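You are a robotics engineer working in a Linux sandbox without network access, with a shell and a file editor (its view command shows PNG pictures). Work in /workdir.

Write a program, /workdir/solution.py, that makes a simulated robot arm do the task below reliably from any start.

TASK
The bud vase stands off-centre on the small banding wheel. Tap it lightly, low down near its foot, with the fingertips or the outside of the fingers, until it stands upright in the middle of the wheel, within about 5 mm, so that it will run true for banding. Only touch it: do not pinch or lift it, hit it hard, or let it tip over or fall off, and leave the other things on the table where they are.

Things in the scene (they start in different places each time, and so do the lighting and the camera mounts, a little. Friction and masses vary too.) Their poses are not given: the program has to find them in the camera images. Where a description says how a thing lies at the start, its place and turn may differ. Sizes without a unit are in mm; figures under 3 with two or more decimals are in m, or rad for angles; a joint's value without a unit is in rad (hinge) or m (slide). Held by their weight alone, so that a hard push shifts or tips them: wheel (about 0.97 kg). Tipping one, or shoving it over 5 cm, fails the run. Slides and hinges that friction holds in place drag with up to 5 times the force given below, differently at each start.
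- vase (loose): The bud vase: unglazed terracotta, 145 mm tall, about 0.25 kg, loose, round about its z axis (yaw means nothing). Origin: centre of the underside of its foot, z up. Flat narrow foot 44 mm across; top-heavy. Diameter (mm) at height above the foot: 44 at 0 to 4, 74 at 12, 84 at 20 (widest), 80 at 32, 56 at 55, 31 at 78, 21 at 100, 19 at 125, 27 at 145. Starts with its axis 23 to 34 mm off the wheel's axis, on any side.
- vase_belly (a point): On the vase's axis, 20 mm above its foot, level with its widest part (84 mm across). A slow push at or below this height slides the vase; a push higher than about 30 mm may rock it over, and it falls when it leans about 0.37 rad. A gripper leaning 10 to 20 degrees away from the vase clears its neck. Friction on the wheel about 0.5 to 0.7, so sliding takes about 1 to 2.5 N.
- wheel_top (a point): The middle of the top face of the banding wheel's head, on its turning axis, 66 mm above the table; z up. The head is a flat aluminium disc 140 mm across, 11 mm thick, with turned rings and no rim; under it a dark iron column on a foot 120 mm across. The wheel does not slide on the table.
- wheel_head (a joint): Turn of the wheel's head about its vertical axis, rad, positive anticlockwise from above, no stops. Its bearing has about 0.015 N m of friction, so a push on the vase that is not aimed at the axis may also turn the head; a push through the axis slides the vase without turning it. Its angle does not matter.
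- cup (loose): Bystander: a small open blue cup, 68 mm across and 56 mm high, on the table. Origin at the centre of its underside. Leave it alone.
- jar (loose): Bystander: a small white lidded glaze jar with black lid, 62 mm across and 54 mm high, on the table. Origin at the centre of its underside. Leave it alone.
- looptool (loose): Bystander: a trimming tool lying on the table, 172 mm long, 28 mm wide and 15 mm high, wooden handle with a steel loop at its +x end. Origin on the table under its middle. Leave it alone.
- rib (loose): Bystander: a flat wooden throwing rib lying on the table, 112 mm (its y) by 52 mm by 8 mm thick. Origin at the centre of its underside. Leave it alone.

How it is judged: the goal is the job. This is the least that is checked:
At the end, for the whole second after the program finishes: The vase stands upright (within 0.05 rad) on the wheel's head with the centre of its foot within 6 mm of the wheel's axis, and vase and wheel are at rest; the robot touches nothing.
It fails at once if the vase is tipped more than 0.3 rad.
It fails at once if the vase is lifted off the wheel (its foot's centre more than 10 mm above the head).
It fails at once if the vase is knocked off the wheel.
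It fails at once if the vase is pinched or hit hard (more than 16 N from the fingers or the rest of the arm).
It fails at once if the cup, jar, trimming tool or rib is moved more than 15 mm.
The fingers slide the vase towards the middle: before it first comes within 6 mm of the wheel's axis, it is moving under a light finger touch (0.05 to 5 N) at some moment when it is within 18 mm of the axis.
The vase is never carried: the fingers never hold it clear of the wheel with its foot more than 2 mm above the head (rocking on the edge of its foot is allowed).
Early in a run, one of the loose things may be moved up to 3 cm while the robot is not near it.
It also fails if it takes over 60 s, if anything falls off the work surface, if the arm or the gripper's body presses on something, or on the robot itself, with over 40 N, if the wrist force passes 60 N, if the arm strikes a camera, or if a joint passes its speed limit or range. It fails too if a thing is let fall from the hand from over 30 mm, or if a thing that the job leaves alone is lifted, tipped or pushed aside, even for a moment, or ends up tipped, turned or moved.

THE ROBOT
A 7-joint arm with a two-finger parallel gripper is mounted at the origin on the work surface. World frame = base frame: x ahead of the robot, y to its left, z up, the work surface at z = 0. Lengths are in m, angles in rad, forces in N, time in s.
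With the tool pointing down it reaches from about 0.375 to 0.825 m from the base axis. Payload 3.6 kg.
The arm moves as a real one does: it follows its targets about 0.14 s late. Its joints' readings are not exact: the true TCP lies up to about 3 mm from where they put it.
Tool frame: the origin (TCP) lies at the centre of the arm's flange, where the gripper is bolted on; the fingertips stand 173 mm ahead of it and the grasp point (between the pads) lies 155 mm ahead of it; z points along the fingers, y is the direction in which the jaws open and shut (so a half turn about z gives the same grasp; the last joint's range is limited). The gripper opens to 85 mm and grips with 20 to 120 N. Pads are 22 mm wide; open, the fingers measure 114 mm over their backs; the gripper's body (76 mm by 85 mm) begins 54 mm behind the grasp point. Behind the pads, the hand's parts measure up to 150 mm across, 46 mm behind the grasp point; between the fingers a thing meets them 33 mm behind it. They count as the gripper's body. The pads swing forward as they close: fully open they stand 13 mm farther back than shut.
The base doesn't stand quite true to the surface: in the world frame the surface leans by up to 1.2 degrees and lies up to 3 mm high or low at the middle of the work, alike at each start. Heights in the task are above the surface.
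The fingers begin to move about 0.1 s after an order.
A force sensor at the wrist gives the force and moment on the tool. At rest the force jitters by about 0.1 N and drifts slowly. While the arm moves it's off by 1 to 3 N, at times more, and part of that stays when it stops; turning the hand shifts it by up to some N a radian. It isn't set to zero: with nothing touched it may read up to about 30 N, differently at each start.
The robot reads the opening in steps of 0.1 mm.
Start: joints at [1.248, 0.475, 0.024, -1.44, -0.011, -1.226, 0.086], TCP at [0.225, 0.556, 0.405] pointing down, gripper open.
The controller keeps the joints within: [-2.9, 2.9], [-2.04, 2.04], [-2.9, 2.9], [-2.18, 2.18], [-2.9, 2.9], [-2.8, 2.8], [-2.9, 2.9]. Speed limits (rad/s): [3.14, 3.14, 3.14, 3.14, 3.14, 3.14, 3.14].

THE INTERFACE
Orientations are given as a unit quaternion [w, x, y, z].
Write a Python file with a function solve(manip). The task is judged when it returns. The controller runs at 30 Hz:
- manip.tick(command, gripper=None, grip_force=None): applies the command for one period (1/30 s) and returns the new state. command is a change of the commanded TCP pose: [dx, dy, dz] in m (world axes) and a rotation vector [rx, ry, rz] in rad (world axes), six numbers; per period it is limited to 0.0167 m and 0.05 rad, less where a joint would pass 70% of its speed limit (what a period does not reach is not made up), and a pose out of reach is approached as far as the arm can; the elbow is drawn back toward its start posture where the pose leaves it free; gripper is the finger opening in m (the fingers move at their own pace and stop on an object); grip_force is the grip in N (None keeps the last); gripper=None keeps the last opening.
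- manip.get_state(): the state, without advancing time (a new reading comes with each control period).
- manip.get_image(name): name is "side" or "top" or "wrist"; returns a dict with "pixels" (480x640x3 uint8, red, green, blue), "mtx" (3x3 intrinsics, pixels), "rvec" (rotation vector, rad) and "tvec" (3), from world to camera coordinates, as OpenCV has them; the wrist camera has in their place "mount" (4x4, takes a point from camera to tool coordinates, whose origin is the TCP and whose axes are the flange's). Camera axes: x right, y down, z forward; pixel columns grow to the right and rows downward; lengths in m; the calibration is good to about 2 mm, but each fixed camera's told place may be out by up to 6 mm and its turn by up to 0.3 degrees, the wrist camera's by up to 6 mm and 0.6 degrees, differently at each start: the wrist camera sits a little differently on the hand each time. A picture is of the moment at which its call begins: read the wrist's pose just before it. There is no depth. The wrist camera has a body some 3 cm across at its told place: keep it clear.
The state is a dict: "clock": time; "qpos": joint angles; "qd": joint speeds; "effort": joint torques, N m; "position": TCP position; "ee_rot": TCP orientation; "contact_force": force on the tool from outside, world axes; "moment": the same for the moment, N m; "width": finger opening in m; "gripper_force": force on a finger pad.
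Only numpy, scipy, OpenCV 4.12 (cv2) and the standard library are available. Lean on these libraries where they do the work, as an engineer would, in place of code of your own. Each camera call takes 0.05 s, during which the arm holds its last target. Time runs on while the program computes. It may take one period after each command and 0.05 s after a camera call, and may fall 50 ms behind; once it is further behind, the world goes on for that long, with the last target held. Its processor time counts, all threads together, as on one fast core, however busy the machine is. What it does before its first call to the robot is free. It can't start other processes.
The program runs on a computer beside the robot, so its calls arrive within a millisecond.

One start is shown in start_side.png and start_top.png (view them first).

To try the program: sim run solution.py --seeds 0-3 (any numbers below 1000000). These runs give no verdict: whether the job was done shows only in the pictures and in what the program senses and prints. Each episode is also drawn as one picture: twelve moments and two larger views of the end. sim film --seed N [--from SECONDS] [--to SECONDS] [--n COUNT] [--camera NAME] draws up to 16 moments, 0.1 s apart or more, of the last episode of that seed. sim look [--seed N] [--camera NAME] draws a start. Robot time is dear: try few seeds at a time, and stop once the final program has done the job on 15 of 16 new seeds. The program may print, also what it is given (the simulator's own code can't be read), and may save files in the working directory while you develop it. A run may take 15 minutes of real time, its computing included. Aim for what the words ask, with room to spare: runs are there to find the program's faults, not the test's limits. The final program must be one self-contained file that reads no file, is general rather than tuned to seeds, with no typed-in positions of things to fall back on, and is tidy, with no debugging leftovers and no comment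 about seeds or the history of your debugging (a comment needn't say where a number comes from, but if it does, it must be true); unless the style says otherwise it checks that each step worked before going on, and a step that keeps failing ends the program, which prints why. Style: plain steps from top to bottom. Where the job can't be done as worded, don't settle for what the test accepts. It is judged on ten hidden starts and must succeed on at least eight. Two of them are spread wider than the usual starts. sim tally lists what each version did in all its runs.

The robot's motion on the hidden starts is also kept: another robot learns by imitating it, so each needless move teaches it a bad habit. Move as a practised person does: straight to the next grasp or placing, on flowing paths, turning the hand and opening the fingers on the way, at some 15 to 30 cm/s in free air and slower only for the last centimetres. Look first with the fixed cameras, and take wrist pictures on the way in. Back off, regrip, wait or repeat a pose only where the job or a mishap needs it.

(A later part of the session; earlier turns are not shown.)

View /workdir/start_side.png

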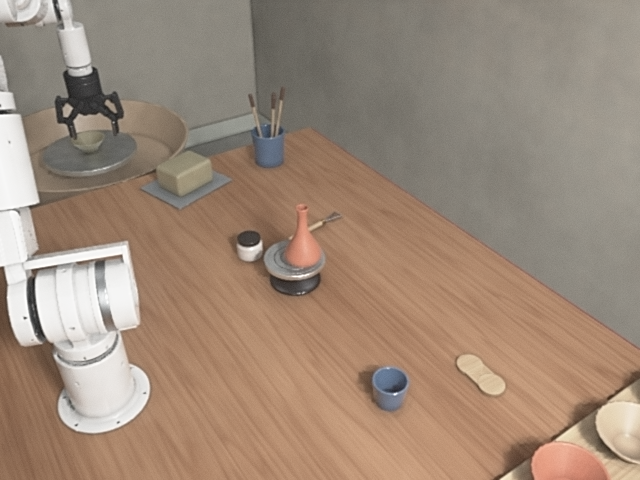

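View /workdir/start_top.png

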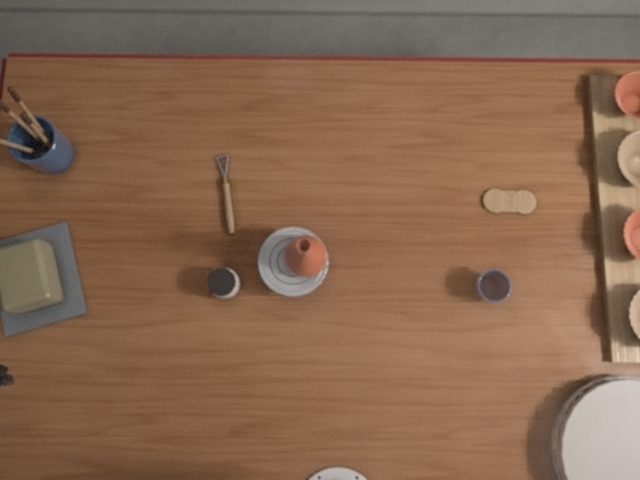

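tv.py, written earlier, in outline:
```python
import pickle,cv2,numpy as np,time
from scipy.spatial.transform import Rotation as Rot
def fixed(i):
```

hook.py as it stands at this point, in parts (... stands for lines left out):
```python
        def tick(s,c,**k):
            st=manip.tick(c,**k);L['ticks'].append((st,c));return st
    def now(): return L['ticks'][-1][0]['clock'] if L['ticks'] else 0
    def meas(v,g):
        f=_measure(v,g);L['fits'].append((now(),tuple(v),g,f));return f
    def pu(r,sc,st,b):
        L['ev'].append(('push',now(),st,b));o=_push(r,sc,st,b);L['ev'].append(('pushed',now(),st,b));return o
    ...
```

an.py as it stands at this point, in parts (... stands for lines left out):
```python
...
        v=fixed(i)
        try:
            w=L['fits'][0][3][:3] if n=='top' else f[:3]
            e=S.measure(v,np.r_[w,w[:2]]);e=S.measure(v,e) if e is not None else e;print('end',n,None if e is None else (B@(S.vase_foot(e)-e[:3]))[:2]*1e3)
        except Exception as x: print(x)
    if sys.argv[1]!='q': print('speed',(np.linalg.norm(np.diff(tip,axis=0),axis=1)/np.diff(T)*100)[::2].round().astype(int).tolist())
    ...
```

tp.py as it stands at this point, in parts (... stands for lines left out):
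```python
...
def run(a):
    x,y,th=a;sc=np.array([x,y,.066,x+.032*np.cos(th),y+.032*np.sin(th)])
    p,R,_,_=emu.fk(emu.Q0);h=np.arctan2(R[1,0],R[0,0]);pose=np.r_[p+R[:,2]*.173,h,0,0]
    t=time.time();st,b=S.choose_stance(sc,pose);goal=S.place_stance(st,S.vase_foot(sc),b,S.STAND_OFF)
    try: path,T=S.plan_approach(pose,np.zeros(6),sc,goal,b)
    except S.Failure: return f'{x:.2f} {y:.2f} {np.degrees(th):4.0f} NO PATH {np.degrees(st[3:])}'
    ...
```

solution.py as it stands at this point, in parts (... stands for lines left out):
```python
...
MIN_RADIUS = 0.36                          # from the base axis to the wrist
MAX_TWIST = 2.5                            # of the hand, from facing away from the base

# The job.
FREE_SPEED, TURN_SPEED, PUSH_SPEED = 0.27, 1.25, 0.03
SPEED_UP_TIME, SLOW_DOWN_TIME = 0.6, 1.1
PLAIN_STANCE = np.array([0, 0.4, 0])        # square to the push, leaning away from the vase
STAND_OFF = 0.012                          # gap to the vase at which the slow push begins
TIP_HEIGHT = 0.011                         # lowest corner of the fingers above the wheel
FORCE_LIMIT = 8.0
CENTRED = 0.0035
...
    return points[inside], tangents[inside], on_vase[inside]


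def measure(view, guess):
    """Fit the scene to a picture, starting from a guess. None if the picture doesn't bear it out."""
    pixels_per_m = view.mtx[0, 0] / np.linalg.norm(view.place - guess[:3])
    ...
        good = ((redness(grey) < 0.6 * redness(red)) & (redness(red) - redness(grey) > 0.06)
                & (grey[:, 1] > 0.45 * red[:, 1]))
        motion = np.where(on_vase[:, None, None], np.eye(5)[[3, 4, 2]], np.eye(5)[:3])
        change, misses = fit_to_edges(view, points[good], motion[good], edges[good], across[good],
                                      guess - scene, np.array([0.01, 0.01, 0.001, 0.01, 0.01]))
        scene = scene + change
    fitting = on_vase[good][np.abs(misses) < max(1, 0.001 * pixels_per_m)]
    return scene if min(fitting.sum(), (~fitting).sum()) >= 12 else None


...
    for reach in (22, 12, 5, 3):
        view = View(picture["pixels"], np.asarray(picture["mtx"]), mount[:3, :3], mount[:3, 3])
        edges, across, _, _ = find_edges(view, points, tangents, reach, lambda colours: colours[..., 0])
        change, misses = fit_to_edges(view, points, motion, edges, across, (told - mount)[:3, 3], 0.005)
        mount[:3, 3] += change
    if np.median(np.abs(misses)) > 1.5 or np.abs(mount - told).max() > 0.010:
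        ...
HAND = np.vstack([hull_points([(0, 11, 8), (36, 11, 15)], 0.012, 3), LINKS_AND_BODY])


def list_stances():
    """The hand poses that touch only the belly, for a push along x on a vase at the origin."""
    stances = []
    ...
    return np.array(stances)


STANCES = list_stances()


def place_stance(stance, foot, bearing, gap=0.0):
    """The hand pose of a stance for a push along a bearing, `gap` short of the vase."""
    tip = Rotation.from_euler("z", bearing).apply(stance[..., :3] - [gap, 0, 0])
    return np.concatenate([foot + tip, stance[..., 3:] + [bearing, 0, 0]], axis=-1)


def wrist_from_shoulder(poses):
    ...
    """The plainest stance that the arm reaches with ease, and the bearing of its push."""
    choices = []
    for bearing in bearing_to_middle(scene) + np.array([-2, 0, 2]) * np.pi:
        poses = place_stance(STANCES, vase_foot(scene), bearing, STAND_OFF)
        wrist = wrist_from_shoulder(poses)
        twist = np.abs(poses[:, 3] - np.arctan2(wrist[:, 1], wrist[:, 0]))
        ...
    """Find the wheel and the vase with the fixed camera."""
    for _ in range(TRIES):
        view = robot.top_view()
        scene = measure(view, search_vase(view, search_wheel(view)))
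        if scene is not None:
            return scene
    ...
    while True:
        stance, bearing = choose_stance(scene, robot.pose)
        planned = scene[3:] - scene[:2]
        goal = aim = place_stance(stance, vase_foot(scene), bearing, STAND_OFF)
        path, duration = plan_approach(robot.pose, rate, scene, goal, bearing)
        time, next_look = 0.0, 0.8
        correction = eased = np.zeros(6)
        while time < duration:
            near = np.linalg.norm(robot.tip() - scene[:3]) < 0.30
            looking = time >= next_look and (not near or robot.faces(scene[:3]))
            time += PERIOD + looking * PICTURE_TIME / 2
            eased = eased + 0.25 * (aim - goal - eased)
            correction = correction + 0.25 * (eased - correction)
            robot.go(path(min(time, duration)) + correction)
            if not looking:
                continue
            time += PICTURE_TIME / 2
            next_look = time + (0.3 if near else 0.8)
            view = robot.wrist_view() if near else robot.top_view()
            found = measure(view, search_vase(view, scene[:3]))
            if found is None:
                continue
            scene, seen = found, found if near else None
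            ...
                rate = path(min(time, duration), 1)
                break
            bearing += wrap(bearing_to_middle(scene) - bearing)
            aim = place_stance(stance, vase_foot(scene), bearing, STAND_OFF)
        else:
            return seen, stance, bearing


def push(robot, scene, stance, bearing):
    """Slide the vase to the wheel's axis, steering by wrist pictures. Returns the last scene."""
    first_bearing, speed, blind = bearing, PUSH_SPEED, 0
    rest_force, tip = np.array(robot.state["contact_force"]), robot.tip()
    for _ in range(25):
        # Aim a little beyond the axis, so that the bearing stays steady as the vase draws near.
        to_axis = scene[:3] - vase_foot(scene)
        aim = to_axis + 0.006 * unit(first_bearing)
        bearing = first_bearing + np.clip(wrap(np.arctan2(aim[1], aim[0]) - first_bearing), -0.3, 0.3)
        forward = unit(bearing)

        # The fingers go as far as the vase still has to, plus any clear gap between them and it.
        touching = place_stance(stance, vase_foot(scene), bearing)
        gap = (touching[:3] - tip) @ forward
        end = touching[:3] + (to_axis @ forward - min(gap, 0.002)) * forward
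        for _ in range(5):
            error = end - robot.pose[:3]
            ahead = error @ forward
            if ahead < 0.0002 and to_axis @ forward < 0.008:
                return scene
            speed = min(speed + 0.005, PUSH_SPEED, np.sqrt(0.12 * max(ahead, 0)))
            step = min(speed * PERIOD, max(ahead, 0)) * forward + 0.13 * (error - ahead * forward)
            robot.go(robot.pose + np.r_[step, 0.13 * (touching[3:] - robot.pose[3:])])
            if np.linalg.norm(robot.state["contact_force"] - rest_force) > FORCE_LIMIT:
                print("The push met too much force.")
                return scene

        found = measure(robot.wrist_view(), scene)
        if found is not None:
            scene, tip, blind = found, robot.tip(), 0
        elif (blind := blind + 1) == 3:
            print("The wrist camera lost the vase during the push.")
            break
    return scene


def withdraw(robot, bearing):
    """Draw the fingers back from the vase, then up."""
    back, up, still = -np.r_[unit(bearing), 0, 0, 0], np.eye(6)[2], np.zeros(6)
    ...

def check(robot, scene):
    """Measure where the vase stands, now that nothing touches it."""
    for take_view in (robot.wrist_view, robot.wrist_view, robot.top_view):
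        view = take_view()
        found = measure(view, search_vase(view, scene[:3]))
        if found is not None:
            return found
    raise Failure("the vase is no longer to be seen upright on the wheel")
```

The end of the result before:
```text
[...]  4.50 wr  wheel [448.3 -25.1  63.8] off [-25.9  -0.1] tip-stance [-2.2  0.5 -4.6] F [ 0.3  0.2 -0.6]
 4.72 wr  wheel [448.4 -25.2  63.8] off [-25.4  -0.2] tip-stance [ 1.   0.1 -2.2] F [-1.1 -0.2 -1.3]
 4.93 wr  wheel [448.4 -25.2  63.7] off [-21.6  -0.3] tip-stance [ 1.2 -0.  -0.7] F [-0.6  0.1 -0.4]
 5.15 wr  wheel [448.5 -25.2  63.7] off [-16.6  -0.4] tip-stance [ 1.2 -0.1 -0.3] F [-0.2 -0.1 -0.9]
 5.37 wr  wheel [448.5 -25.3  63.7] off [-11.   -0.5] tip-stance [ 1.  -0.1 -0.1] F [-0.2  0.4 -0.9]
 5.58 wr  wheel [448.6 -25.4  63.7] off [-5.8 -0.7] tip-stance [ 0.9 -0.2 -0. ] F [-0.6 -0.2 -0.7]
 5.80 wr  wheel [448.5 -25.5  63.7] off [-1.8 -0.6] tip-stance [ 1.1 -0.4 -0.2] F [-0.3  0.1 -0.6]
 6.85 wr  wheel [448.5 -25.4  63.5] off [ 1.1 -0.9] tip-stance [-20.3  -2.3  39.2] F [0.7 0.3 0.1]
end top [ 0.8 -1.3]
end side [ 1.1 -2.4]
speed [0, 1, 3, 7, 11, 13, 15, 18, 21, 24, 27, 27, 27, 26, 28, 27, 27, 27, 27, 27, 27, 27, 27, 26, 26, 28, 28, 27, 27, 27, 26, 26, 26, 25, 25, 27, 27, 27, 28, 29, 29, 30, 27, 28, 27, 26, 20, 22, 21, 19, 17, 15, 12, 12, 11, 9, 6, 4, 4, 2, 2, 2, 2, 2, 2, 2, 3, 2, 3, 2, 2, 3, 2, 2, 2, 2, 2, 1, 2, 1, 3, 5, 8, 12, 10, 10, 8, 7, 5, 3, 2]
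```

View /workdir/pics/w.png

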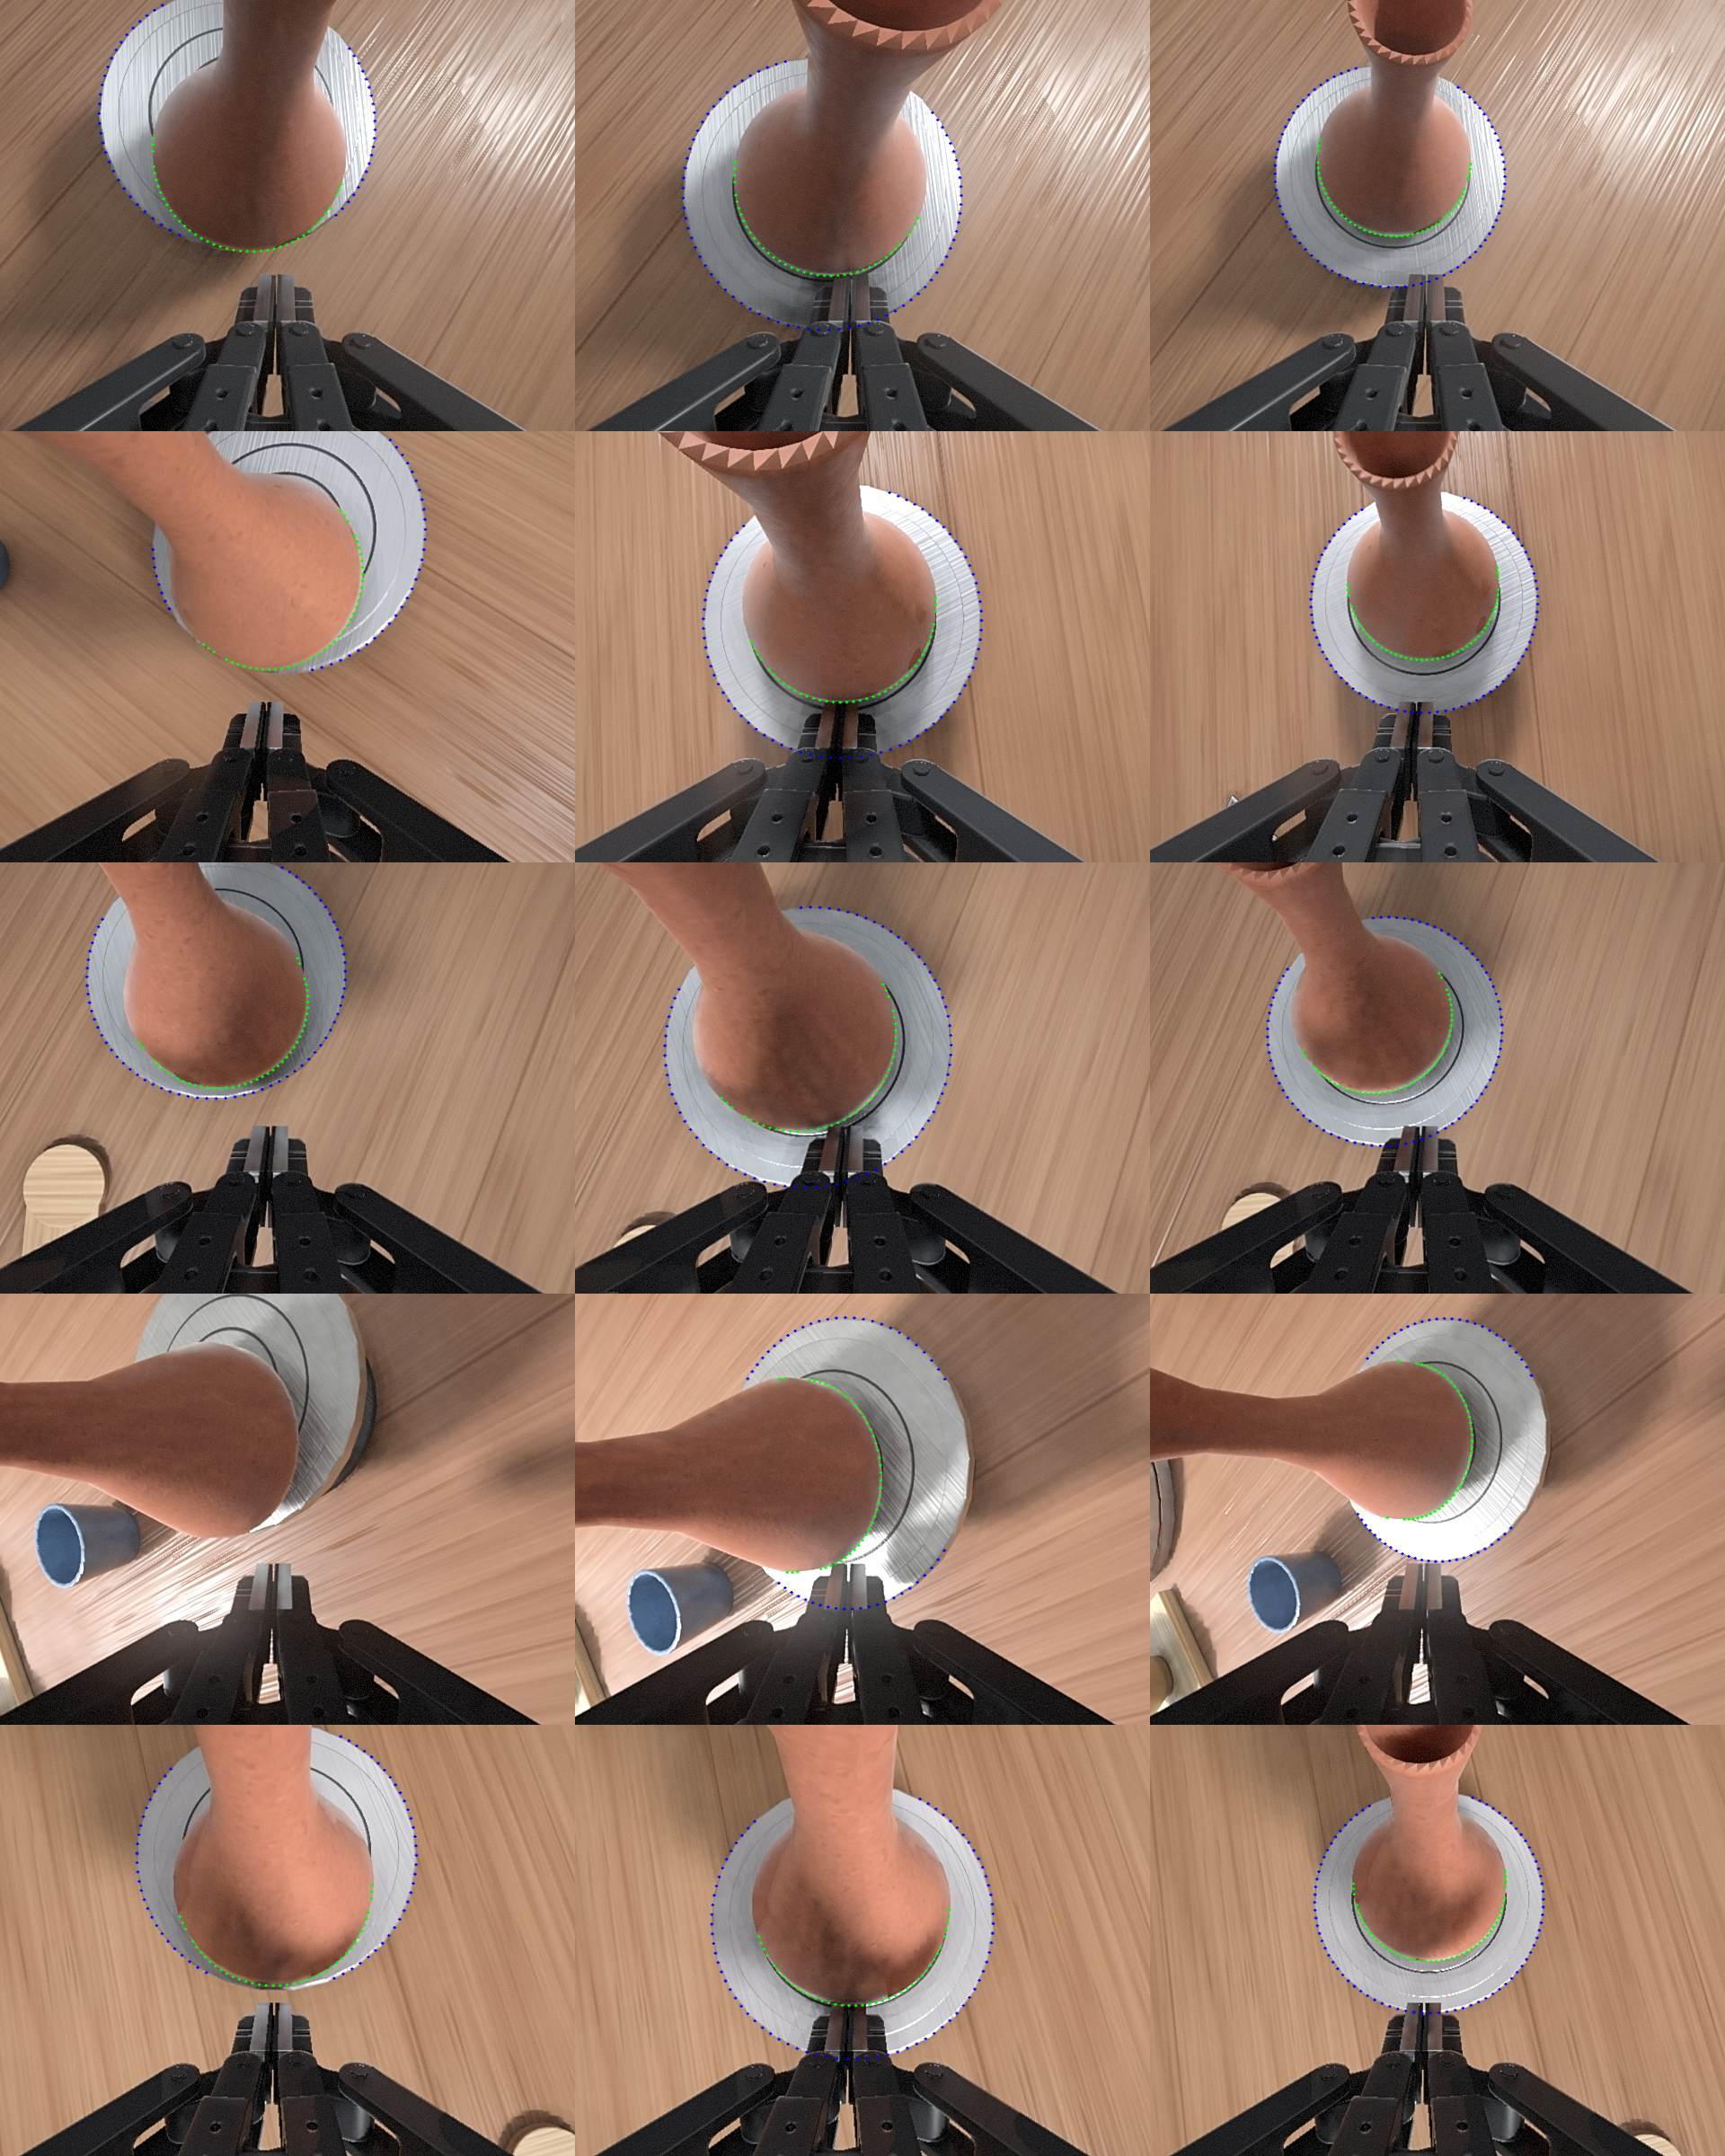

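```bash
cd /workdir; python3 - <<'E'
s=open('solution.py').read()
def rep(a,b):
    global s
    assert s.count(a)==1,a
    s=s.replace(a,b)
a=s.index('def list_stances');b=s.index('STANCES = list')
s=s[:a]+'''def first_touch(points):
    """How far along x a set of points has gone into a vase at the origin, and which touches first."""
    radius = np.interp(points[:, 2], VASE_Z, VASE_R)
    depth = points[:, 0] + radius - points[:, 1] ** 2 / (2 * radius)
    return depth.max(), points[depth.argmax()]


def list_stances():
    """The hand poses for a push along x on a vase at the origin.

    In each, only the fingertips touch. They touch the belly on the vase's centre line, so that it
    slides straight, and still do so if the hand is a little high or low.
    """
    stances = []
    for angles in itertools.product(range(-50, 51, 10), range(0, 31, 5), range(-60, 61, 5)):
        angles = np.radians(angles)
        axes = hand_axes(angles)
        pads = axes.apply(PADS)
        tip = np.array([0, 0, TIP_HEIGHT - pads[:, 2].min()])
        lead = pads[:, 0] + np.interp(pads[:, 2] + tip[2], VASE_Z, VASE_R)
        tip[1] = -np.average(pads[:, 1], weights=np.exp((lead - lead.max()) / 0.0002))
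        tip[0] = -first_touch(tip + pads)[0]
        touches = np.array([first_touch(tip + pads + [0, 0, error])[1] for error in (0, -0.002, 0.002)])
        rest = tip + axes.apply(LINKS_AND_BODY)
        if (np.abs(touches[:, 1]).max() < 0.0022 and touches[0, 2] < BELLY_Z + 0.004
                and np.linalg.norm(touches[0] - tip) < 0.02
                and gap_to_vase(rest).min() > 0.015 and rest[:, 2].min() > 0.006):
            stances.append(np.r_[tip, angles])
    return np.array(stances)


'''+s[b:]
a=s.index('def push(');b=s.index('def withdraw')
s=s[:a]+'''def push(robot, scene, stance, bearing):
    """Slide the vase until the wrist camera shows it at the wheel's axis. Returns the last scene."""
    rest_force, tip = np.array(robot.state["contact_force"]), robot.tip()
    speed, gap, blind = PUSH_SPEED, STAND_OFF, 0
    for _ in range(25):
        # The aim is settled before the touch: a finger that steers in contact drags the vase aside.
        if gap > 0.006:
            bearing += wrap(bearing_to_middle(scene) - bearing)
        forward = unit(bearing)

        # The fingers go as far as the vase still has to, plus any clear gap between them and it.
        touching = place_stance(stance, vase_foot(scene), bearing)
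        gap = (touching[:3] - tip) @ forward
        to_go = (scene[:3] - vase_foot(scene)) @ forward
        end = touching[:3] + (to_go - min(gap, 0.002)) * forward
        for _ in range(5):
            error = end - robot.pose[:3]
            ahead = max(error @ forward, 0)
            if ahead < 0.0005 and gap < 0.002:
                return scene
            speed = min(speed + 0.005, PUSH_SPEED, np.sqrt(2 * PUSH_BRAKING * ahead))
            step = speed * PERIOD * forward + 0.15 * (error - (error @ forward) * forward)
            robot.go(robot.pose + np.r_[step, 0.15 * (touching[3:] - robot.pose[3:])])
            if np.linalg.norm(robot.state["contact_force"] - rest_force) > FORCE_LIMIT:
                print("The push met too much force.")
                return scene

        found = measure(robot.wrist_view(), scene, PUSH_DOUBT, rim_needed=0)
        if found is not None:
            scene, tip, blind = found, robot.tip(), 0
        elif (blind := blind + 1) == 3:
            print("The wrist camera lost the vase during the push.")
            break
    return scene


'''+s[b:]
rep("def measure(view, guess):","def measure(view, guess, doubt, rim_needed=12):")
rep("""        change, misses = fit_to_edges(view, points[good], motion[good], edges[good], across[good],
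                                      guess - scene, np.array([0.01, 0.01, 0.001, 0.01, 0.01]))""","""        change, misses = fit_to_edges(
            view, points[good], motion[good], edges[good], across[good], guess - scene, doubt)""")
rep("return scene if min(fitting.sum(), (~fitting).sum()) >= 12 else None","return scene if fitting.sum() >= 12 and (~fitting).sum() >= rim_needed else None")
rep("measure(view, search_vase(view, search_wheel(view)))","measure(view, search_vase(view, search_wheel(view)), TOP_DOUBT)")
rep("""# The job.
""","""# How freely a picture may change each figure of the scene.
TOP_DOUBT = np.array([10, 10, 0.1, 10, 10]) / 1000
WRIST_DOUBT = np.array([5, 5, 1, 10, 10]) / 1000
PUSH_DOUBT = np.array([0.5, 0.5, 0.5, 10, 10]) / 1000

# The job.
""")
rep("SPEED_UP_TIME, SLOW_DOWN_TIME = 0.6, 1.1\n","SPEED_UP_TIME, SLOW_DOWN_TIME = 0.6, 1.1\nPUSH_BRAKING = 0.06\n")
rep("TIP_HEIGHT = 0.011 ","DIP = 0.004                                # how far the arm overshoots at the end of a descent\nTIP_HEIGHT = 0.010 ")
rep('''def place_stance(stance, foot, bearing, gap=0.0):
    """The hand pose of a stance for a push along a bearing, `gap` short of the vase."""
    tip = Rotation.from_euler("z", bearing).apply(stance[..., :3] - [gap, 0, 0])
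    return np.concatenate([foot + tip, stance[..., 3:] + [bearing, 0, 0]], axis=-1)
''','''def touch_pose(stance, scene, bearing):
    """The hand pose in which a stance touches the vase, for a push along a bearing."""
    tip = vase_foot(scene) + Rotation.from_euler("z", bearing).apply(stance[..., :3])
    return np.concatenate([tip, stance[..., 3:] + [bearing, 0, 0]], axis=-1)


def ready_pose(stance, scene, bearing):
    """The hand pose in which the slow push begins."""
    return touch_pose(stance + [-STAND_OFF, 0, DIP, 0, 0, 0], scene, bearing)
''')
s=s.replace("place_stance(STANCES, vase_foot(scene), bearing, STAND_OFF)","ready_pose(STANCES, scene, bearing)").replace("place_stance(stance, vase_foot(scene), bearing, STAND_OFF)","ready_pose(stance, scene, bearing)").replace("place_stance(stance, vase_foot(scene), bearing)","touch_pose(stance, scene, bearing)")
rep("""        time, next_look = 0.0, 0.8
""","""        time = looked = 0.0
""")
rep("""            near = np.linalg.norm(robot.tip() - scene[:3]) < 0.30
            looking = time >= next_look and (not near or robot.faces(scene[:3]))
""","""            distance = np.linalg.norm(robot.tip() - scene[:3])
            near = distance < 0.30 and robot.faces(scene[:3])
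            looking = time - looked > 0.3 if near else time - looked > 0.8 and distance > 0.25
""")
rep("""            time += PICTURE_TIME / 2
            next_look = time + (0.3 if near else 0.8)
""","""            time = looked = time + PICTURE_TIME / 2
""")
rep("""            found = measure(view, search_vase(view, scene[:3]))
            if found is None:""","""            found = measure(view, search_vase(view, scene[:3]), WRIST_DOUBT if near else TOP_DOUBT)
            if found is None:""")
rep("""    for take_view in (robot.wrist_view, robot.wrist_view, robot.top_view):
        view = take_view()
        found = measure(view, search_vase(view, scene[:3]))
""","""    for take_view, doubt in ((robot.wrist_view, WRIST_DOUBT), (robot.top_view, TOP_DOUBT)):
        view = take_view()
        found = measure(view, search_vase(view, scene[:3]), doubt)
""")
open('solution.py','w').write(s)
E
sed -i 's/def meas(v,g):/def meas(v,g,*a,**k):/; s/_measure(v,g)/_measure(v,g,*a,**k)/' hook.py
sed -i 's/S.measure(v,np.r_\[w,w\[:2\]\])/S.measure(v,np.r_[w,w[:2]],S.TOP_DOUBT)/; s/S.measure(v,e)/S.measure(v,e,S.TOP_DOUBT)/' an.py
sed -i 's/S.place_stance(st,S.vase_foot(sc),b,S.STAND_OFF)/S.ready_pose(st,sc,b)/' tp.py
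python3 -c "
import solution as S,numpy as np
print(len(S.STANCES));A=np.degrees(S.STANCES[:,3:]).round()
for p in (-50,-40,-30,-20,-10,0):
  for l in range(0,31,5): print(p,l,A[(A[:,0]==p)&(A[:,1]==l),2].astype(int).tolist())"; OMP_NUM_THREADS=1 python3 tp.py
```

```bash
cd /workdir; cat > scan.py <<'E'
import subprocess,cv2,numpy as np,os,pickle,solution as S
from tv import fixed
s,im=pickle.load(open('d/start1.pkl','rb'))
for seed in range(34,114):
    f=subprocess.run(['sim','look','--seed',str(seed),'--camera','top'],capture_output=True,text=True).stdout.split()[-1]
    i=dict(im['top']);i['pixels']=cv2.resize(cv2.imread(f),(640,480))[...,::-1].copy();os.remove(f);v=fixed(i)
    sc=S.measure(v,S.search_vase(v,S.search_wheel(v)),S.TOP_DOUBT)
    if sc is None: print(seed,'NONE');continue
    print(seed,sc[:2].round(2),'r %.2f off %.0f rel bearing %.0f'%(np.hypot(*sc[:2]),1e3*S.off_centre(sc),np.degrees(S.wrap(S.bearing_to_middle(sc)-np.arctan2(sc[1],sc[0])))))
E
python3 scan.py | sort -k1,1n | awk '{print}' > scan.txt; grep -c . scan.txt; grep NONE scan.txt; awk '{b=$NF; if (b<0) b=-b; if (b<35||b>160) print}' scan.txt
```

```text
541
-50 0 [30, 35, 40, 45, 50, 55, 60]
-50 5 [25, 30, 35, 40, 45]
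-50 10 [20, 25, 30, 35, 40]
-50 15 [15, 20, 25, 30]
-50 20 [10, 15, 20, 25]
-50 25 [0, 5, 10, 15]
-50 30 [-5, 0, 5, 10]
-40 0 [30, 35, 40, 45, 50, 55, 60]
-40 5 [25, 30, 35, 40, 45]
-40 10 [20, 25, 30, 35, 40]
-40 15 [10, 15, 20, 25, 30]
-40 20 [5, 10, 15, 20, 25]
-40 25 [-5, 0, 5, 10, 15, 55]
-40 30 [-10, -5, 0, 5, 10, 55]
-30 0 [35, 40, 45, 50, 55, 60]
-30 5 [30, 35, 40, 45]
-30 10 [20, 25, 30, 35, 40, 60]
-30 15 [10, 15, 20, 25, 30, 55]
-30 20 [5, 10, 15, 20, 25, 50]
-30 25 [-15, -10, -5, 0, 5, 10, 15, 45, 50, 55]
-30 30 [-25, -20, -15, -10, -5, 0, 5, 10, 50, 55]
-20 0 [40, 45, 50, 55, 60]
-20 5 [30, 35, 40, 45, 55, 60]
-20 10 [20, 25, 30, 35, 40, 45, 50, 55, 60]
-20 15 [10, 15, 20, 25, 30, 40, 55]
-20 20 [5, 10, 15, 20, 25, 35, 55]
-20 25 [-25, -20, -15, -10, -5, 0, 5, 10, 15, 35, 45, 50, 55]
-20 30 [-35, -30, -25, -20, -15, -10, -5, 0, 5, 10, 30, 35, 40, 45, 50, 55]
-10 0 [45, 50, 55, 60]
-10 5 [35, 40, 50, 55, 60]
-10 10 [20, 25, 30, 50, 55, 60]
-10 15 [15, 20, 45, 55]
-10 20 [-30, -25, -20, -15, -10, 10]
-10 25 [-35, -30, -25, -20, -15, -10, -5, 0, 5, 10, 15, 55]
-10 30 [-50, -45, -40, -35, -30, -25, -20, -15, -10, -5, 0, 5, 15, 20, 25, 30, 35, 40, 45, 50, 55]
0 0 []
0 5 []
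0 10 []
0 15 [-40, -35, -30, -25, 20, 25, 30, 35, 40]
0 20 [-50, -45, -40, -35, -30, -25, -5, 25, 30, 35, 40, 45, 50]
0 25 [-55, -50, -45, -40, -35, -30, -25, -20, -15, -5, 0, 5, 15, 20, 25, 30, 35, 40, 45, 50, 55]
0 30 [-55, -50, -45, -40, -35, -30, -25, -20, -15, -10, -5, 0, 5, 10, 15, 20, 25, 30, 35, 40, 45, 50, 55]
0.40  0.00    0 st [-20.  10.  40.] head  160 T 3.2 L 0.65/0.64 zmax 0.23 q4 -1.77 -1.44 q5 0.50 q6 -1.56 -1.17 q7 2.23 qd 0.44 err 0.0 ms 12
0.40  0.00   30 st [20. 25. -5.] head -130 T 3.9 L 0.61/0.59 zmax 0.23 q4 -1.67 -1.42 q5 0.42 q6 -1.38 -1.02 q7 2.19 qd 0.32 err 0.0 ms 9
0.40  0.00   60 st [10. 25.  0.] head -110 T 3.6 L 0.55/0.55 zmax 0.23 q4 -1.81 -1.44 q5 0.36 q6 -1.23 -0.94 q7 2.07 qd 0.36 err 0.0 ms 8
0.40  0.00   90 st [10. 25.  0.] head  -80 T 3.2 L 0.52/0.52 zmax 0.23 q4 -1.98 -1.44 q5 0.27 q6 -1.23 -0.72 q7 1.82 qd 0.34 err 0.0 ms 8
0.40  0.00  120 st [  0.  25. -20.] head  -60 T 3.0 L 0.52/0.51 zmax 0.23 q4 -1.97 -1.44 q5 0.16 q6 -1.23 -0.90 q7 1.67 qd 0.37 err 0.0 ms 8
0.40  0.00  150 st [  0.  20. -45.] head  -30 T 3.0 L 0.54/0.54 zmax 0.23 q4 -2.02 -1.44 q5 0.24 q6 -1.25 -1.01 q7 1.38 qd 0.38 err 0.0 ms 11
0.40  0.00  180 st [ 10.   0. -60.] head   10 T 2.9 L 0.59/0.58 zmax 0.23 q4 -2.18 -1.44 q5 0.45 q6 -1.23 -0.72 q7 1.05 qd 0.24 err 39.1 ms 9
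0.40  0.00  210 st [ 0. 20. 45.] head   30 T 3.4 L 0.71/0.62 zmax 0.26 q4 -1.98 -1.44 q5 0.74 q6 -1.54 -1.11 q7 1.83 qd 0.36 err 0.0 ms 9
0.40  0.00  240 st [ 0. 25. 20.] head   60 T 3.8 L 0.84/0.67 zmax 0.31 q4 -1.95 -1.44 q5 0.64 q6 -1.49 -1.13 q7 2.11 qd 0.35 err 0.0 ms 10
0.40  0.00  270 st [ 0. 25.  0.] head   90 T 3.9 L 0.86/0.69 zmax 0.31 q4 -1.97 -1.44 q5 0.62 q6 -1.33 -0.97 q7 2.47 qd 0.37 err 0.0 ms 9
0.40  0.00  300 st [ 0. 25.  0.] head  120 T 3.6 L 0.78/0.69 zmax 0.23 q4 -1.84 -1.44 q5 0.40 q6 -1.30 -1.00 q7 2.59 qd 0.40 err 0.0 ms 18
0.40  0.00  330 st [-10.  15.  15.] head  140 T 3.4 L 0.72/0.67 zmax 0.23 q4 -1.77 -1.44 q5 0.20 q6 -1.36 -1.12 q7 2.44 qd 0.39 err 0.0 ms 10
0.44 -0.12    0 st [-30.  15.  55.] head  150 T 3.6 L 0.78/0.76 zmax 0.23 q4 -1.65 -1.33 q5 0.64 q6 -1.79 -1.17 q7 2.31 qd 0.41 err 0.0 ms 8
0.44 -0.12   30 st [10. 25.  0.] head -140 T 4.2 L 0.73/0.72 zmax 0.23 q4 -1.77 -1.36 q5 0.40 q6 -1.32 -0.96 q7 2.15 qd 0.30 err 0.0 ms 8
0.44 -0.12   60 st [10. 25.  0.] head -110 T 3.8 L 0.67/0.67 zmax 0.23 q4 -1.91 -1.44 q5 0.32 q6 -1.23 -0.89 q7 1.87 qd 0.32 err 0.0 ms 9
0.44 -0.12   90 st [10. 25.  0.] head  -80 T 3.5 L 0.64/0.64 zmax 0.23 q4 -2.01 -1.44 q5 0.26 q6 -1.23 -0.59 q7 1.60 qd 0.29 err 0.0 ms 10
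0.44 -0.12  120 st [  0.  25. -20.] head  -60 T 3.4 L 0.65/0.63 zmax 0.23 q4 -2.03 -1.44 q5 0.25 q6 -1.23 -0.75 q7 1.54 qd 0.32 err 0.0 ms 9
0.44 -0.12  150 st [  0.  20. -50.] head  -30 T 3.3 L 0.67/0.66 zmax 0.23 q4 -2.05 -1.44 q5 0.29 q6 -1.23 -0.87 q7 1.27 qd 0.32 err 0.0 ms 9
0.44 -0.12  180 st [10. 30. 45.] head   10 T 3.8 L 0.82/0.70 zmax 0.30 q4 -1.99 -1.44 q5 0.96 q6 -1.63 -1.10 q7 1.99 qd 0.49 err 0.0 ms 8
0.44 -0.12  210 st [ 0. 25. 20.] head   30 T 3.9 L 0.87/0.75 zmax 0.31 q4 -1.98 -1.44 q5 0.85 q6 -1.39 -1.11 q7 2.00 qd 0.63 err 0.0 ms 8
0.44 -0.12  240 st [ 0. 25.  0.] head   60 T 4.3 L 0.95/0.79 zmax 0.31 q4 -1.93 -1.44 q5 0.78 q6 -1.30 -0.93 q7 2.34 qd 0.44 err 0.0 ms 9
0.44 -0.12  270 st [ 0. 25.  0.] head   90 T 4.3 L 0.97/0.82 zmax 0.31 q4 -1.82 -1.44 q5 0.53 q6 -1.45 -1.11 q7 2.50 qd 0.34 err 0.0 ms 10
0.44 -0.12  300 st [-10.  25.   0.] head  110 T 4.0 L 0.90/0.82 zmax 0.23 q4 -1.85 -1.39 q5 0.41 q6 -1.39 -1.00 q7 2.55 qd 0.36 err 0.0 ms 11
0.44 -0.12  330 st [-20.  15.  20.] head  130 T 3.8 L 0.82/0.80 zmax 0.23 q4 -1.82 -1.37 q5 0.22 q6 -1.44 -1.09 q7 2.43 qd 0.35 err 0.0 ms 9
0.44  0.12    0 st [-20.  15.  20.] head  160 T 2.9 L 0.58/0.55 zmax 0.23 q4 -1.63 -1.40 q5 0.24 q6 -1.47 -1.14 q7 2.31 qd 0.45 err 0.0 ms 9
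0.44  0.12   30 st [ 20.  15. -20.] head -130 T 3.8 L 0.54/0.52 zmax 0.23 q4 -1.49 -1.14 q5 0.56 q6 -1.60 -1.17 q7 2.28 qd 0.32 err 0.0 ms 12
0.44  0.12   60 st [10. 25.  0.] head -110 T 3.6 L 0.48/0.47 zmax 0.23 q4 -1.64 -1.37 q5 0.34 q6 -1.32 -1.00 q7 2.22 qd 0.35 err 0.0 ms 8
0.44  0.12   90 st [10. 25.  0.] head  -80 T 3.2 L 0.44/0.43 zmax 0.23 q4 -1.81 -1.44 q5 0.24 q6 -1.23 -0.91 q7 1.96 qd 0.39 err 0.0 ms 8
0.44  0.12  120 st [ 0. 25.  0.] head  -60 T 2.9 L 0.42/0.42 zmax 0.23 q4 -1.94 -1.44 q5 0.19 q6 -1.23 -0.68 q7 1.79 qd 0.38 err 0.0 ms 8
0.44  0.12  150 st [  0.  25. -20.] head  -30 T 2.7 L 0.45/0.44 zmax 0.23 q4 -2.03 -1.44 q5 0.18 q6 -1.23 -0.76 q7 1.51 qd 0.38 err 0.0 ms 8
0.44  0.12  180 st [  0.  20. -50.] head    0 T 2.7 L 0.48/0.48 zmax 0.23 q4 -2.07 -1.44 q5 0.35 q6 -1.23 -0.91 q7 1.35 qd 0.43 err 0.0 ms 8
0.44  0.12  210 st [ 0. 20. 50.] head   30 T 3.0 L 0.61/0.52 zmax 0.26 q4 -1.96 -1.44 q5 0.89 q6 -1.48 -1.12 q7 1.67 qd 0.33 err 0.0 ms 9
0.44  0.12  240 st [ 0. 25. 20.] head   60 T 3.1 L 0.65/0.56 zmax 0.27 q4 -1.96 -1.44 q5 0.75 q6 -1.24 -1.04 q7 1.89 qd 0.38 err 0.0 ms 10
0.44  0.12  270 st [ 0. 25.  0.] head   90 T 3.5 L 0.75/0.59 zmax 0.31 q4 -1.96 -1.44 q5 0.71 q6 -1.23 -0.89 q7 2.27 qd 0.44 err 0.0 ms 13
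0.44  0.12  300 st [ 0. 25.  0.] head  120 T 3.3 L 0.69/0.60 zmax 0.23 q4 -1.79 -1.44 q5 0.38 q6 -1.25 -1.01 q7 2.36 qd 0.39 err 0.0 ms 10
0.44  0.12  330 st [-10.  25.   0.] head  140 T 3.2 L 0.65/0.59 zmax 0.23 q4 -1.69 -1.44 q5 0.27 q6 -1.31 -0.99 q7 2.41 qd 0.43 err 0.0 ms 9
0.52  0.00    0 st [-30.  15.  25.] head  150 T 3.4 L 0.72/0.70 zmax 0.23 q4 -1.64 -1.12 q5 0.33 q6 -1.64 -1.14 q7 2.36 qd 0.39 err 0.0 ms 8
0.52  0.00   30 st [20. 25.  0.] head -130 T 3.9 L 0.67/0.66 zmax 0.23 q4 -1.72 -1.10 q5 0.35 q6 -1.45 -0.95 q7 2.23 qd 0.26 err 0.0 ms 8
0.52  0.00   60 st [10. 25.  0.] head -110 T 3.7 L 0.61/0.61 zmax 0.23 q4 -1.71 -1.32 q5 0.30 q6 -1.26 -0.95 q7 2.02 qd 0.31 err 0.0 ms 8
0.52  0.00   90 st [10. 25.  0.] head  -80 T 3.4 L 0.58/0.57 zmax 0.23 q4 -1.91 -1.44 q5 0.23 q6 -1.23 -0.82 q7 1.72 qd 0.33 err 0.0 ms 8
0.52  0.00  120 st [ 0. 25.  0.] head  -60 T 3.1 L 0.56/0.55 zmax 0.23 q4 -1.98 -1.44 q5 0.20 q6 -1.23 -0.57 q7 1.52 qd 0.30 err 0.0 ms 8
0.52  0.00  150 st [  0.  25. -25.] head  -30 T 3.0 L 0.58/0.57 zmax 0.23 q4 -2.06 -1.44 q5 0.30 q6 -1.23 -0.69 q7 1.35 qd 0.31 err 0.0 ms 8
0.52  0.00  180 st [10. 30. 50.] head   10 T 3.4 L 0.73/0.60 zmax 0.30 q4 -1.94 -1.44 q5 1.13 q6 -1.52 -1.11 q7 1.83 qd 0.34 err 0.0 ms 8
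0.52  0.00  210 st [ 0. 25. 25.] head   30 T 3.5 L 0.73/0.65 zmax 0.26 q4 -1.93 -1.44 q5 0.90 q6 -1.24 -1.05 q7 1.72 qd 0.33 err 0.0 ms 8
0.52  0.00  240 st [ 0. 25.  0.] head   60 T 3.9 L 0.87/0.70 zmax 0.31 q4 -1.91 -1.44 q5 0.81 q6 -1.23 -0.81 q7 2.05 qd 0.33 err 0.0 ms 10
0.52  0.00  270 st [ 0. 25.  0.] head   90 T 4.0 L 0.88/0.73 zmax 0.31 q4 -1.82 -1.44 q5 0.59 q6 -1.37 -1.05 q7 2.29 qd 0.36 err 0.0 ms 14
0.52  0.00  300 st [ 0. 25.  0.] head  120 T 3.9 L 0.86/0.74 zmax 0.27 q4 -1.68 -1.24 q5 0.35 q6 -1.48 -1.10 q7 2.43 qd 0.34 err 0.0 ms 12
0.52  0.00  330 st [-10.  15.  15.] head  140 T 3.6 L 0.77/0.73 zmax 0.23 q4 -1.69 -1.16 q5 0.17 q6 -1.52 -1.11 q7 2.37 qd 0.35 err 0.0 ms 9
0.66  0.12    0 st [-40.  30. -10.] head  140 T 3.7 L 0.80/0.71 zmax 0.27 q4 -1.51 -0.49 q5 0.25 q6 -1.76 -1.09 q7 2.28 qd 0.35 err 0.0 ms 11
0.66  0.12   30 st [30. 25. 10.] head -120 T 3.8 L 0.69/0.67 zmax 0.23 q4 -1.58 -0.57 q5 0.21 q6 -1.58 -0.92 q7 2.34 qd 0.26 err 0.0 ms 8
0.66  0.12   60 st [10. 25.  0.] head -110 T 3.7 L 0.64/0.62 zmax 0.23 q4 -1.55 -0.56 q5 0.19 q6 -1.67 -1.00 q7 2.23 qd 0.25 err 0.0 ms 8
0.66  0.12   90 st [10. 25.  0.] head  -80 T 3.4 L 0.58/0.58 zmax 0.23 q4 -1.64 -1.07 q5 0.14 q6 -1.23 -0.93 q7 1.80 qd 0.29 err 0.0 ms 8
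0.66  0.12  120 st [ 0. 25.  0.] head  -60 T 3.1 L 0.55/0.55 zmax 0.23 q4 -1.66 -1.42 q5 0.16 q6 -1.23 -0.86 q7 1.51 qd 0.25 err 0.0 ms 8
0.66  0.12  150 st [ 0. 25.  0.] head  -30 T 2.9 L 0.55/0.55 zmax 0.23 q4 -1.89 -1.44 q5 0.15 q6 -1.23 -0.48 q7 1.03 qd 0.20 err 0.0 ms 8
0.66  0.12  180 st [ 0. 25.  0.] head    0 T 2.9 L 0.58/0.57 zmax 0.23 q4 -2.02 -1.44 q5 0.16 q6 -1.23 -0.23 q7 0.44 qd 0.17 err 0.0 ms 8
0.66  0.12  210 st [ 0. 25.  0.] head   30 T 3.1 L 0.64/0.62 zmax 0.23 q4 -1.97 -1.44 q5 0.58 q6 -1.23 -0.39 q7 0.94 qd 0.23 err 0.0 ms 8
0.66  0.12  240 st [ 0. 25.  0.] head   60 T 3.3 L 0.69/0.66 zmax 0.23 q4 -1.88 -1.44 q5 0.61 q6 -1.23 -0.73 q7 1.56 qd 0.28 err 0.0 ms 8
0.66  0.12  270 st [ 0. 25.  0.] head   90 T 3.5 L 0.75/0.70 zmax 0.23 q4 -1.83 -1.35 q5 0.44 q6 -1.23 -0.91 q7 1.88 qd 0.32 err 0.0 ms 9
0.66  0.12  300 st [ 0. 25.  0.] head  120 T 3.6 L 0.79/0.72 zmax 0.23 q4 -1.84 -0.95 q5 0.36 q6 -1.48 -0.94 q7 2.15 qd 0.38 err 0.0 ms 9
0.66  0.12  330 st [-10.  25.  -5.] head  140 T 3.7 L 0.80/0.72 zmax 0.23 q4 -1.54 -0.53 q5 0.17 q6 -1.76 -1.08 q7 2.29 qd 0.33 err 0.0 ms 12
0.69 -0.14    0 st [50. 30.  5.] head -130 T 4.5 L 0.92/0.91 zmax 0.23 q4 -1.74 -0.18 q5 0.20 q6 -1.80 -0.84 q7 2.18 qd 0.35 err 0.0 ms 8
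0.69 -0.14   30 st [10. 25. 15.] head -140 T 4.4 L 0.88/0.87 zmax 0.23 q4 -1.74 -0.57 q5 0.28 q6 -1.51 -0.81 q7 2.33 qd 0.28 err 0.0 ms 8
0.69 -0.14   60 st [10. 25.  0.] head -110 T 4.2 L 0.83/0.82 zmax 0.23 q4 -1.70 -0.78 q5 0.21 q6 -1.43 -0.92 q7 1.90 qd 0.22 err 0.0 ms 8
0.69 -0.14   90 st [10. 25.  0.] head  -80 T 3.9 L 0.78/0.78 zmax 0.23 q4 -1.86 -1.26 q5 0.18 q6 -1.23 -0.78 q7 1.43 qd 0.20 err 0.0 ms 8
0.69 -0.14  120 st [ 0. 25.  0.] head  -60 T 3.7 L 0.76/0.76 zmax 0.23 q4 -1.88 -1.44 q5 0.21 q6 -1.23 -0.64 q7 1.08 qd 0.15 err 0.0 ms 9
0.69 -0.14  150 st [ 0. 25.  0.] head  -30 T 3.7 L 0.78/0.77 zmax 0.23 q4 -1.93 -1.44 q5 0.24 q6 -1.23 -0.33 q7 0.49 qd 0.15 err 0.0 ms 8
0.69 -0.14  180 st [ 0. 25.  0.] head    0 T 3.8 L 0.84/0.80 zmax 0.23 q4 -1.98 -1.44 q5 0.60 q6 -1.23 -0.38 q7 0.74 qd 0.21 err 0.0 ms 8
0.69 -0.14  210 st [ 0. 25.  0.] head   30 T 3.9 L 0.87/0.85 zmax 0.23 q4 -2.00 -1.44 q5 0.71 q6 -1.23 -0.71 q7 1.46 qd 0.26 err 0.0 ms 8
0.69 -0.14  240 st [ 0. 25.  0.] head   60 T 4.1 L 0.92/0.90 zmax 0.23 q4 -1.94 -1.32 q5 0.56 q6 -1.23 -0.86 q7 1.81 qd 0.29 err 0.0 ms 8
0.69 -0.14  270 st [ 0. 25.  0.] head   90 T 4.4 L 0.98/0.93 zmax 0.23 q4 -2.00 -0.89 q5 0.48 q6 -1.47 -0.90 q7 2.15 qd 0.37 err 0.0 ms 10
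0.69 -0.14  300 st [-10.  25. -10.] head  110 T 4.5 L 1.03/0.95 zmax 0.23 q4 -1.93 -0.66 q5 0.47 q6 -1.58 -0.94 q7 2.33 qd 0.37 err 0.0 ms 10
0.69 -0.14  330 st [-30.  25. -15.] head  120 T 4.7 L 1.07/0.94 zmax 0.31 q4 -1.60 -0.43 q5 0.36 q6 -1.72 -1.12 q7 2.37 qd 0.30 err 0.0 ms 12
```

```text
81
import 1.9073486328125e-06 541
35 [ 0.6 -0.1] r 0.56 off 26 rel bearing -33
44 [ 0.6 -0.1] r 0.57 off 23 rel bearing 16
47 [0.6 0.1] r 0.61 off 32 rel bearing 26
49 [0.4 0.1] r 0.41 off 31 rel bearing -163
50 [0.5 0.2] r 0.56 off 24 rel bearing -21
52 [0.6 0. ] r 0.64 off 27 rel bearing 23
53 [ 0.5 -0. ] r 0.47 off 24 rel bearing -12
60 [ 0.5 -0.2] r 0.57 off 31 rel bearing 14
70 [ 0.5 -0. ] r 0.49 off 29 rel bearing -9
79 [0.6 0. ] r 0.57 off 23 rel bearing -8
82 [ 0.6 -0. ] r 0.61 off 29 rel bearing 7
85 [0.5 0.1] r 0.55 off 32 rel bearing 175
89 [ 0.6 -0.1] r 0.55 off 28 rel bearing 28
94 [0.4 0.2] r 0.46 off 27 rel bearing -16
96 [ 0.6 -0. ] r 0.56 off 29 rel bearing -173
97 [0.5 0.1] r 0.49 off 24 rel bearing -7
99 [ 0.5 -0.1] r 0.46 off 28 rel bearing 1
100 [0.5 0.1] r 0.47 off 31 rel bearing 12
106 [ 0.5 -0.1] r 0.49 off 34 rel bearing 167
110 [ 0.7 -0. ] r 0.66 off 27 rel bearing -161
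112 [0.5 0.1] r 0.54 off 22 rel bearing -10
```

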